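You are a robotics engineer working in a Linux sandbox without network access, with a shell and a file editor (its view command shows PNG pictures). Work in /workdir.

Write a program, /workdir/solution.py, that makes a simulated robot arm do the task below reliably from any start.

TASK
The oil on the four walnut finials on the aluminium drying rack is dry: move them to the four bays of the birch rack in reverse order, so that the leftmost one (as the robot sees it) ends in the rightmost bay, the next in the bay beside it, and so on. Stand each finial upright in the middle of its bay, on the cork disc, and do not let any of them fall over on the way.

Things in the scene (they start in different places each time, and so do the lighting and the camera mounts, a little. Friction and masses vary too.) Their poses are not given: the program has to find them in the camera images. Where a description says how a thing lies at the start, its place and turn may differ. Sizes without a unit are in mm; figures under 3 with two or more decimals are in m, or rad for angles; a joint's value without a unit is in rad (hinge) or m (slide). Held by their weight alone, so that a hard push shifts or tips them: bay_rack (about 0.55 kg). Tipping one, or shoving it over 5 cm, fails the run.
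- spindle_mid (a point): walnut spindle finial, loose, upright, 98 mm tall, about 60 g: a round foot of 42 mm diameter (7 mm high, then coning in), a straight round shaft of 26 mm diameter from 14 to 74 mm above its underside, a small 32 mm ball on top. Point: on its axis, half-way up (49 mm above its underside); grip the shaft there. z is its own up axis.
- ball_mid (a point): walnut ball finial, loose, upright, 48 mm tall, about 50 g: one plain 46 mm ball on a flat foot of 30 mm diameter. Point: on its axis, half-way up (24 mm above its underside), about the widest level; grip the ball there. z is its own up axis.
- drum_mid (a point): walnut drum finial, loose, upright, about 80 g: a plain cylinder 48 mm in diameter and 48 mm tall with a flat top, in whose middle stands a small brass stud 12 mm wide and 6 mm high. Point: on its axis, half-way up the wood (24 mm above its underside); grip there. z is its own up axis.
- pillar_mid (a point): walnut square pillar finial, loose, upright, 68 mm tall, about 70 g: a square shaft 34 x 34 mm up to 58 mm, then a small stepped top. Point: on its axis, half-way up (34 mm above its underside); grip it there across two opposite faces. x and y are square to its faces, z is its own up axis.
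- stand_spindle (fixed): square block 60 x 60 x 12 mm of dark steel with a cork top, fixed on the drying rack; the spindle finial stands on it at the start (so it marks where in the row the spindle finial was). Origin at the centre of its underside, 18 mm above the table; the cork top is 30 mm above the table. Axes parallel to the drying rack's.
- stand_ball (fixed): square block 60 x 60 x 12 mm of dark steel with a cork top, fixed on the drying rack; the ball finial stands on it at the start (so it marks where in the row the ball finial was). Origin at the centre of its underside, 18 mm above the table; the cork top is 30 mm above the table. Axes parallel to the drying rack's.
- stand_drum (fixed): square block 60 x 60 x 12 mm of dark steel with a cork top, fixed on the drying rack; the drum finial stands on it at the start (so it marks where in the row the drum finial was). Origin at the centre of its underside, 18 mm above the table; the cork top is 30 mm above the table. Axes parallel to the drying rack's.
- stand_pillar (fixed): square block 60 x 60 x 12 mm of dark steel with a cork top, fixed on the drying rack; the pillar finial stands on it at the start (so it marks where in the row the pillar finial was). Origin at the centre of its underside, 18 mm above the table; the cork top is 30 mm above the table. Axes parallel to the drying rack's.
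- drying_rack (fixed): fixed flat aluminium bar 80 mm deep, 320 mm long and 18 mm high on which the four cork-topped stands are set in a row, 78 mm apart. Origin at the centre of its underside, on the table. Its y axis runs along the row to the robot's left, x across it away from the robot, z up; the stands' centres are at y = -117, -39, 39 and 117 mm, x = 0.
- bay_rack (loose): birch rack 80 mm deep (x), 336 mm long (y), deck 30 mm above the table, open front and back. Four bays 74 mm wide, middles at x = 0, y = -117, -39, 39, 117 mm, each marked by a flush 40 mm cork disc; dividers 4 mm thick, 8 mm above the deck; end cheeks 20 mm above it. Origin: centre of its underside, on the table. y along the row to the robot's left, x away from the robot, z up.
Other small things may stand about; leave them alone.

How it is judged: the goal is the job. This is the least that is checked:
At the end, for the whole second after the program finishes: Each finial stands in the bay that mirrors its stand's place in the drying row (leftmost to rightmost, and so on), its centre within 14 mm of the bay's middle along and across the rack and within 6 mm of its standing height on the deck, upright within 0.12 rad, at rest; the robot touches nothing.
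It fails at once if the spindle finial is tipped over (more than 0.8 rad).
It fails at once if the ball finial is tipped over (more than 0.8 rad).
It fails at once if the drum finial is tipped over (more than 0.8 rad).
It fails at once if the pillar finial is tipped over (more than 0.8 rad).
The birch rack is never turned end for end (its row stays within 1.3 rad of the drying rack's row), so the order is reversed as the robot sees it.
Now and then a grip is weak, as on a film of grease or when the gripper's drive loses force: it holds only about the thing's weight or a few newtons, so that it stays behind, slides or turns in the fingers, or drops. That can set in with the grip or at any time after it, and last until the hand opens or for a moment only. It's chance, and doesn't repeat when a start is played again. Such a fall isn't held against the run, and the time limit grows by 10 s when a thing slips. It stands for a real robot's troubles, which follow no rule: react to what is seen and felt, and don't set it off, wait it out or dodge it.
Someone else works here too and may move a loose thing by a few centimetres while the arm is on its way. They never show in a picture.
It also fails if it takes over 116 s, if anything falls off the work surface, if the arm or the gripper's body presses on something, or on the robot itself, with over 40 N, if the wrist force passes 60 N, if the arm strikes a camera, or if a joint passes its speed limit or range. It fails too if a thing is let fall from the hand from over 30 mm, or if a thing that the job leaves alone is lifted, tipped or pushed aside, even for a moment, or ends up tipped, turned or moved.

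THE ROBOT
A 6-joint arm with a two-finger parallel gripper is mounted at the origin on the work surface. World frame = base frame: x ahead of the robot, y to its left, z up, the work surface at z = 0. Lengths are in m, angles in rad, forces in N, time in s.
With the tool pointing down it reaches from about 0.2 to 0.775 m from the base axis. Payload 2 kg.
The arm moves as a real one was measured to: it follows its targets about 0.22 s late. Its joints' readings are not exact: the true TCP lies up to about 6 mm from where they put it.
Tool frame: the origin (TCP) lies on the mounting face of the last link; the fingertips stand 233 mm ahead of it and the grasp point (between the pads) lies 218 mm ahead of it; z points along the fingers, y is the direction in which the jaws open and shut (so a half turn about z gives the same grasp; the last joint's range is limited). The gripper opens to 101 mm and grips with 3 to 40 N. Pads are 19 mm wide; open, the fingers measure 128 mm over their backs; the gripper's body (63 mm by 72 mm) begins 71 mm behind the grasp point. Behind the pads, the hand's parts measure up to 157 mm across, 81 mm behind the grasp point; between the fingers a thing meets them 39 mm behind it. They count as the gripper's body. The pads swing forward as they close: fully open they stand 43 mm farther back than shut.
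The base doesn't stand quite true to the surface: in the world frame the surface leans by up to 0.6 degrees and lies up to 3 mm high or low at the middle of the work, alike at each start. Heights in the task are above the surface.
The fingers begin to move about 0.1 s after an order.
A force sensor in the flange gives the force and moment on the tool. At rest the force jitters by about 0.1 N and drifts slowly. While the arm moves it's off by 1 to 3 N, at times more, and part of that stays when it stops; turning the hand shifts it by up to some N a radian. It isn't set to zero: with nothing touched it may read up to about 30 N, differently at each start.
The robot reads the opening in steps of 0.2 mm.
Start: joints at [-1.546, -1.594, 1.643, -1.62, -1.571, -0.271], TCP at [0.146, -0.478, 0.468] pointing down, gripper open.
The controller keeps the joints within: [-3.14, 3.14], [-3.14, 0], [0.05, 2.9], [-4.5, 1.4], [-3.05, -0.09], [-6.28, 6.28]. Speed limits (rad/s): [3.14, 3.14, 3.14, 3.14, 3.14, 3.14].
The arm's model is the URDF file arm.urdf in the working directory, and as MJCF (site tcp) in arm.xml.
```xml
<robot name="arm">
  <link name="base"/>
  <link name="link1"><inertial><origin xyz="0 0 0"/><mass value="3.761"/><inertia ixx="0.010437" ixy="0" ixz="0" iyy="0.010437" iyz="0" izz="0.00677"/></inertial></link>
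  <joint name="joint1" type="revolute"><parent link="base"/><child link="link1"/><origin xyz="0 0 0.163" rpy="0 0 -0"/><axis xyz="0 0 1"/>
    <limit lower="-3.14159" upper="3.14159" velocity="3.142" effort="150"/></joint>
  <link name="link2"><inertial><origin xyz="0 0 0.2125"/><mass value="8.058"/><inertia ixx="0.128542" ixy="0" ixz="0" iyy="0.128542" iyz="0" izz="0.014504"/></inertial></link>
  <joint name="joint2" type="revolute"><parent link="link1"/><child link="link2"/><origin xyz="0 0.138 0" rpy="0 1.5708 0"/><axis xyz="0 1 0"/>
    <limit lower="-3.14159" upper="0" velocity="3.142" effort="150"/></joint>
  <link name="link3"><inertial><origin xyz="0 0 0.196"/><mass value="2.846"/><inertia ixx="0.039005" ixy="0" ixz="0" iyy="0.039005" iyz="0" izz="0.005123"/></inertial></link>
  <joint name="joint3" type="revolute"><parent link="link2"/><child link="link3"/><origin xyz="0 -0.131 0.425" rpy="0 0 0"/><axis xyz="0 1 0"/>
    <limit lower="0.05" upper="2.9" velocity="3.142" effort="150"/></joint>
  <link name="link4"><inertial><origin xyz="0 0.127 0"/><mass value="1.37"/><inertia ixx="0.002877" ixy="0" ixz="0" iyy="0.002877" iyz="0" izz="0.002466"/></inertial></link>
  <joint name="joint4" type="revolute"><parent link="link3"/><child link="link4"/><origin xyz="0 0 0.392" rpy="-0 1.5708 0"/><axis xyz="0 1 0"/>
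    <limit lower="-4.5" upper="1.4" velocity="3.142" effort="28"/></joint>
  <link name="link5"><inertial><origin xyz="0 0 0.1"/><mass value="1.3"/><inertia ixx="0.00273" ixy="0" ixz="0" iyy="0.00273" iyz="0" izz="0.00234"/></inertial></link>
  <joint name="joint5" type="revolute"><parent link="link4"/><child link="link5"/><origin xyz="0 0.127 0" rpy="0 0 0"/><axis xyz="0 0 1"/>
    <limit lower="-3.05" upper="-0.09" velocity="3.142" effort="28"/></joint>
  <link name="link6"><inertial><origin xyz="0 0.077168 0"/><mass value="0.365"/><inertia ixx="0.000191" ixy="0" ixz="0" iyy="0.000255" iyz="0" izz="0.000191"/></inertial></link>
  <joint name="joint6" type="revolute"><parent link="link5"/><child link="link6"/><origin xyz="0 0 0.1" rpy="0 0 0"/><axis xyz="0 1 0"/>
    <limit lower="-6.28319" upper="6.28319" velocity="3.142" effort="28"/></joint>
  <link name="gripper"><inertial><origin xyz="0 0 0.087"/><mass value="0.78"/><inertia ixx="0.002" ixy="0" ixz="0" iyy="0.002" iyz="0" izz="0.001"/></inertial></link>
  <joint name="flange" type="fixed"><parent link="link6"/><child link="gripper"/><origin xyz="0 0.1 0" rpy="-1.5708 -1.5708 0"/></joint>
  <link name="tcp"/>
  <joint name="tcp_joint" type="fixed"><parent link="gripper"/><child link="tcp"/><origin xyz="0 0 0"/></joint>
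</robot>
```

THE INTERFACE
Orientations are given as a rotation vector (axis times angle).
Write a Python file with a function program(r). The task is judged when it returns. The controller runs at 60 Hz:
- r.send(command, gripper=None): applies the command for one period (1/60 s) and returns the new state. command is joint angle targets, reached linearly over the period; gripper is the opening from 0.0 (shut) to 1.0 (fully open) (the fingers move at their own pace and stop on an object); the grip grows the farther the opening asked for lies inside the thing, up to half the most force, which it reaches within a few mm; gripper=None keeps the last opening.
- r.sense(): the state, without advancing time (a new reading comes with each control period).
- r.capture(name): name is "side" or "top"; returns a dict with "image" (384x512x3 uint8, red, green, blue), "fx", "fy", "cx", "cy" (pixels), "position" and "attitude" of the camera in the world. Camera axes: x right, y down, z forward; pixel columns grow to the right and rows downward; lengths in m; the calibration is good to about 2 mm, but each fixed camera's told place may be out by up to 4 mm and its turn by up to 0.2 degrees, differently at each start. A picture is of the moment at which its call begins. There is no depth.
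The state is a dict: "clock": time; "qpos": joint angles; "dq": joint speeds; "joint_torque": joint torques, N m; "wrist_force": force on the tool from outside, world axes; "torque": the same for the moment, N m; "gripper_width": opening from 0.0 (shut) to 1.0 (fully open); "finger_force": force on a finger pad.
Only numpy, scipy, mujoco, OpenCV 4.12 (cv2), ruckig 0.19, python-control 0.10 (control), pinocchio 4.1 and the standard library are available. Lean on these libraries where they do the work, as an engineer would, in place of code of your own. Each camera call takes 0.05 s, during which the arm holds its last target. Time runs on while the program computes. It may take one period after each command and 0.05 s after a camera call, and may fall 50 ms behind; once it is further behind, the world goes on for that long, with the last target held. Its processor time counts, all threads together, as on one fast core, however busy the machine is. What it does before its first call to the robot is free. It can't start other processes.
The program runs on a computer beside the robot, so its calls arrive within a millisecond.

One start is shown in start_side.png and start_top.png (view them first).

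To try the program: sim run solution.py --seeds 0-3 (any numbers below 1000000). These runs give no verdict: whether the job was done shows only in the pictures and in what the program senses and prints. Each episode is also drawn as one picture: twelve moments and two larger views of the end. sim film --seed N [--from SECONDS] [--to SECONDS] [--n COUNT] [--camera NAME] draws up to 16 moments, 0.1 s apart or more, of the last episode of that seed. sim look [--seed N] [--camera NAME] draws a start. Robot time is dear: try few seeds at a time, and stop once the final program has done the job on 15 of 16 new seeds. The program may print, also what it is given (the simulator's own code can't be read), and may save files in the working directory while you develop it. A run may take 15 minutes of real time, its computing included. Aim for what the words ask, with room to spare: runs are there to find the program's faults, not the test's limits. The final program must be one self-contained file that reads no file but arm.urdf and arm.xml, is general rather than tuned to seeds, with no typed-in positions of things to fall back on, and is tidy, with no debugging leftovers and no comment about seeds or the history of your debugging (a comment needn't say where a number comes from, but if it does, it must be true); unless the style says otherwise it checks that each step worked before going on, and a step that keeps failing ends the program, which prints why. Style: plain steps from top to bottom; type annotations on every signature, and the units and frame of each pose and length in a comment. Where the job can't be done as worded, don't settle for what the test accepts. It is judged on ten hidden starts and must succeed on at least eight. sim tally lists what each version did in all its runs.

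```bash
cd /workdir; ls -la; cat arm.xml; sim --help; nproc
```

View /workdir/start_side.png

View /workdir/start_top.png

```text
total 508
drwxr-xr-x  3 agent agent   4096 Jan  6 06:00 .
drwxr-xr-x 23 root  root    4096 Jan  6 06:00 ..
-rw-r--r--  1 agent agent   2849 Jan  1  1970 arm.urdf
-rw-r--r--  1 agent agent   1904 Jan  1  1970 arm.xml
drwxr-xr-x  2 agent agent   4096 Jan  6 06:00 pics
-rw-r--r--  1 agent agent 260571 Jan  1  1970 start_side.png
-rw-r--r--  1 agent agent 236278 Jan  1  1970 start_top.png
<mujoco model="arm">
  <compiler angle="radian" eulerseq="XYZ"/>
  <worldbody>
    <body name="link1" pos="0 0 0.163" euler="0 0 -0">
      <joint name="joint1" axis="0 0 1" range="-3.14159 3.14159" armature="2.91"/>
      <inertial pos="0 0 0" mass="3.761" fullinertia="0.010437 0.010437 0.00677 0 0 0"/>
      <body name="link2" pos="0 0.138 0" euler="0 1.5708 0">
        <joint name="joint2" axis="0 1 0" range="-3.14159 0" armature="2.91"/>
        <inertial pos="0 0 0.2125" mass="8.058" fullinertia="0.128542 0.128542 0.014504 0 0 0"/>
        <body name="link3" pos="0 -0.131 0.425" euler="0 0 0">
          <joint name="joint3" axis="0 1 0" range="0.05 2.9" armature="2.58"/>
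          <inertial pos="0 0 0.196" mass="2.846" fullinertia="0.039005 0.039005 0.005123 0 0 0"/>
          <body name="link4" pos="0 0 0.392" euler="-0 1.5708 0">
            <joint name="joint4" axis="0 1 0" range="-4.5 1.4" armature="0.302"/>
            <inertial pos="0 0.127 0" mass="1.37" fullinertia="0.002877 0.002877 0.002466 0 0 0"/>
            <body name="link5" pos="0 0.127 0" euler="0 0 0">
              <joint name="joint5" axis="0 0 1" range="-3.05 -0.09" armature="0.297"/>
              <inertial pos="0 0 0.1" mass="1.3" fullinertia="0.00273 0.00273 0.00234 0 0 0"/>
              <body name="link6" pos="0 0 0.1" euler="0 0 0">
                <joint name="joint6" axis="0 1 0" range="-6.28319 6.28319" armature="0.292"/>
                <inertial pos="0 0.077168 0" mass="0.365" fullinertia="0.000191 0.000255 0.000191 0 0 0"/>
                <body name="gripper" pos="0 0.1 0" euler="-1.5708 -1.5708 0">
                  <inertial pos="0 0 0.087" mass="0.78" diaginertia="0.002 0.002 0.001"/>
                  <site name="tcp" pos="0 0 0"/>
                </body>
              </body>
            </body>
          </body>
        </body>
      </body>
    </body>
  </worldbody>
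</mujoco>usage: sim [-h] {run,look,film,tally} ...

positional arguments:
  {run,look,film,tally}

options:
  -h, --help            show this help message and exit
4
```

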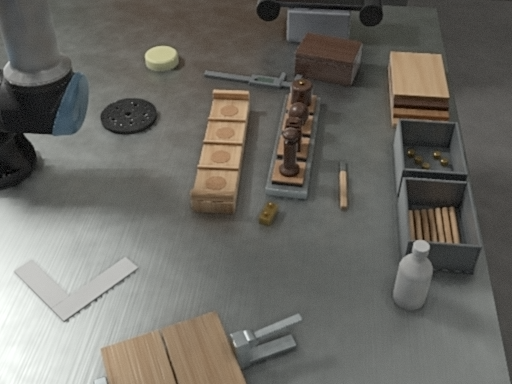

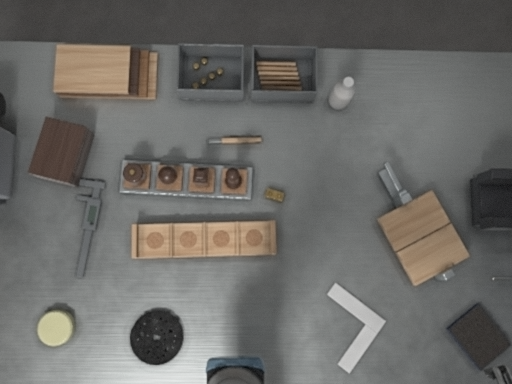

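```bash
cd /workdir; sim run --help; sim look --help; sim film --help; sim tally; ls pics
cat > grab.py <<'E'
import numpy as np, pickle, time, os
def program(r):
    s=r.sense()
    print(s)
    out={}
    for n in ("top","side"):
        c=r.capture(n); out[n]=c
        print({k:v for k,v in c.items() if k!="image"})
    out["top2"]=r.capture("top"); out["side2"]=r.capture("side")
    os.makedirs("data",exist_ok=True)
    pickle.dump(out,open("data/g_%d.pkl"%len(os.listdir("data")),"wb"))
E
sim run grab.py --seeds 0-1
```

```text
usage: sim run [-h] [--seeds SEEDS] [--film] program

positional arguments:
  program

options:
  -h, --help     show this help message and exit
  --seeds SEEDS
  --film
usage: sim look [-h] [--seed SEED] [--camera CAMERA]

options:
  -h, --help       show this help message and exit
  --seed SEED
  --camera CAMERA
usage: sim film [-h] [--seed SEED] [--from START] [--to STOP] [--n N]
                [--camera CAMERA]

options:
  -h, --help       show this help message and exit
  --seed SEED
  --from START
  --to STOP
  --n N
  --camera CAMERA
no runs yet
seed 0: ran (1.5 s)
  peaks (forces smoothed over 0.04 s; joint_speed as a share of its limit): {'wrist_N': 0.02, 'joint_speed': 0.0}
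  printed:
    {'clock': 0.0, 'qpos': array([-1.546296, -1.5939  ,  1.6434  , -1.6203  , -1.5708  , -0.271308]), 'dq': array([ 0.00164598, -0.001005  , -0.00275338, -0.00192255, -0.00253863,
           -0.00031728]), 'joint_torque': array([ 1.77955878e-01, -2.14468867e+01, -2.24888410e+01, -2.39219536e+00,
            8.82314761e-03,  4.39793687e-03]), 'wrist_force': array([  3.76896153,   6.83220102, -11.41767092]), 'torque': array([ 0.22812302, -0.01990718,  0.06425102]), 'finger_force': 0.0, 'gripper_width': 1.0001488095238096}
    {'fx': 491.1614224279273, 'fy': 491.1614224279273, 'cx': 258.1829778574513, 'cy': 192.91104336218308, 'position': array([ 0.39755316, -0.03414675,  1.20569146]), 'attitude': array([-2.13966764,  2.15198326, -0.16108495])}
    {'fx': 629.5654731236331, 'fy': 629.5654731236331, 'cx': 262.0282500059997, 'cy': 177.87979590821126, 'position': array([ 0.66460412, -0.88937587,  0.82128327]), 'attitude': array([-2.28126112, -0.12892374,  0.05850769])}
seed 1: ran (1.5 s)
  peaks (forces smoothed over 0.04 s; joint_speed as a share of its limit): {'wrist_N': 0.02, 'joint_speed': 0.0}
  printed:
    {'clock': 0.0, 'qpos': array([-1.546296, -1.5939  ,  1.6434  , -1.6203  , -1.5708  , -0.271296]), 'dq': array([-0.00055582,  0.00054712, -0.00228377, -0.00072992,  0.0035883 ,
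            0.00246088]), 'joint_torque': array([ 1.80332514e-01, -2.14612582e+01, -2.24834167e+01, -2.39056777e+00,
            2.09339546e-02,  1.02200445e-02]), 'wrist_force': array([ 0.90367357, -6.80690376, -2.95212159]), 'torque': array([0.02114533, 0.00047539, 0.01844165]), 'finger_force': 0.0, 'gripper_width': 1.0001488095238096}
    {'fx': 491.1614224279273, 'fy': 491.1614224279273, 'cx': 258.1829778574513, 'cy': 192.91104336218308, 'position': array([ 0.38270362, -0.02433243,  1.22846062]), 'attitude': array([-2.11787621,  2.16116593, -0.16611667])}
    {'fx': 629.5654731236331, 'fy': 629.5654731236331, 'cx': 262.0282500059997, 'cy': 177.87979590821126, 'position': array([ 0.66422926, -0.8748411 ,  0.83546683]), 'attitude': array([-2.29506901, -0.0885817 ,  0.079406  ])}
2 run
```

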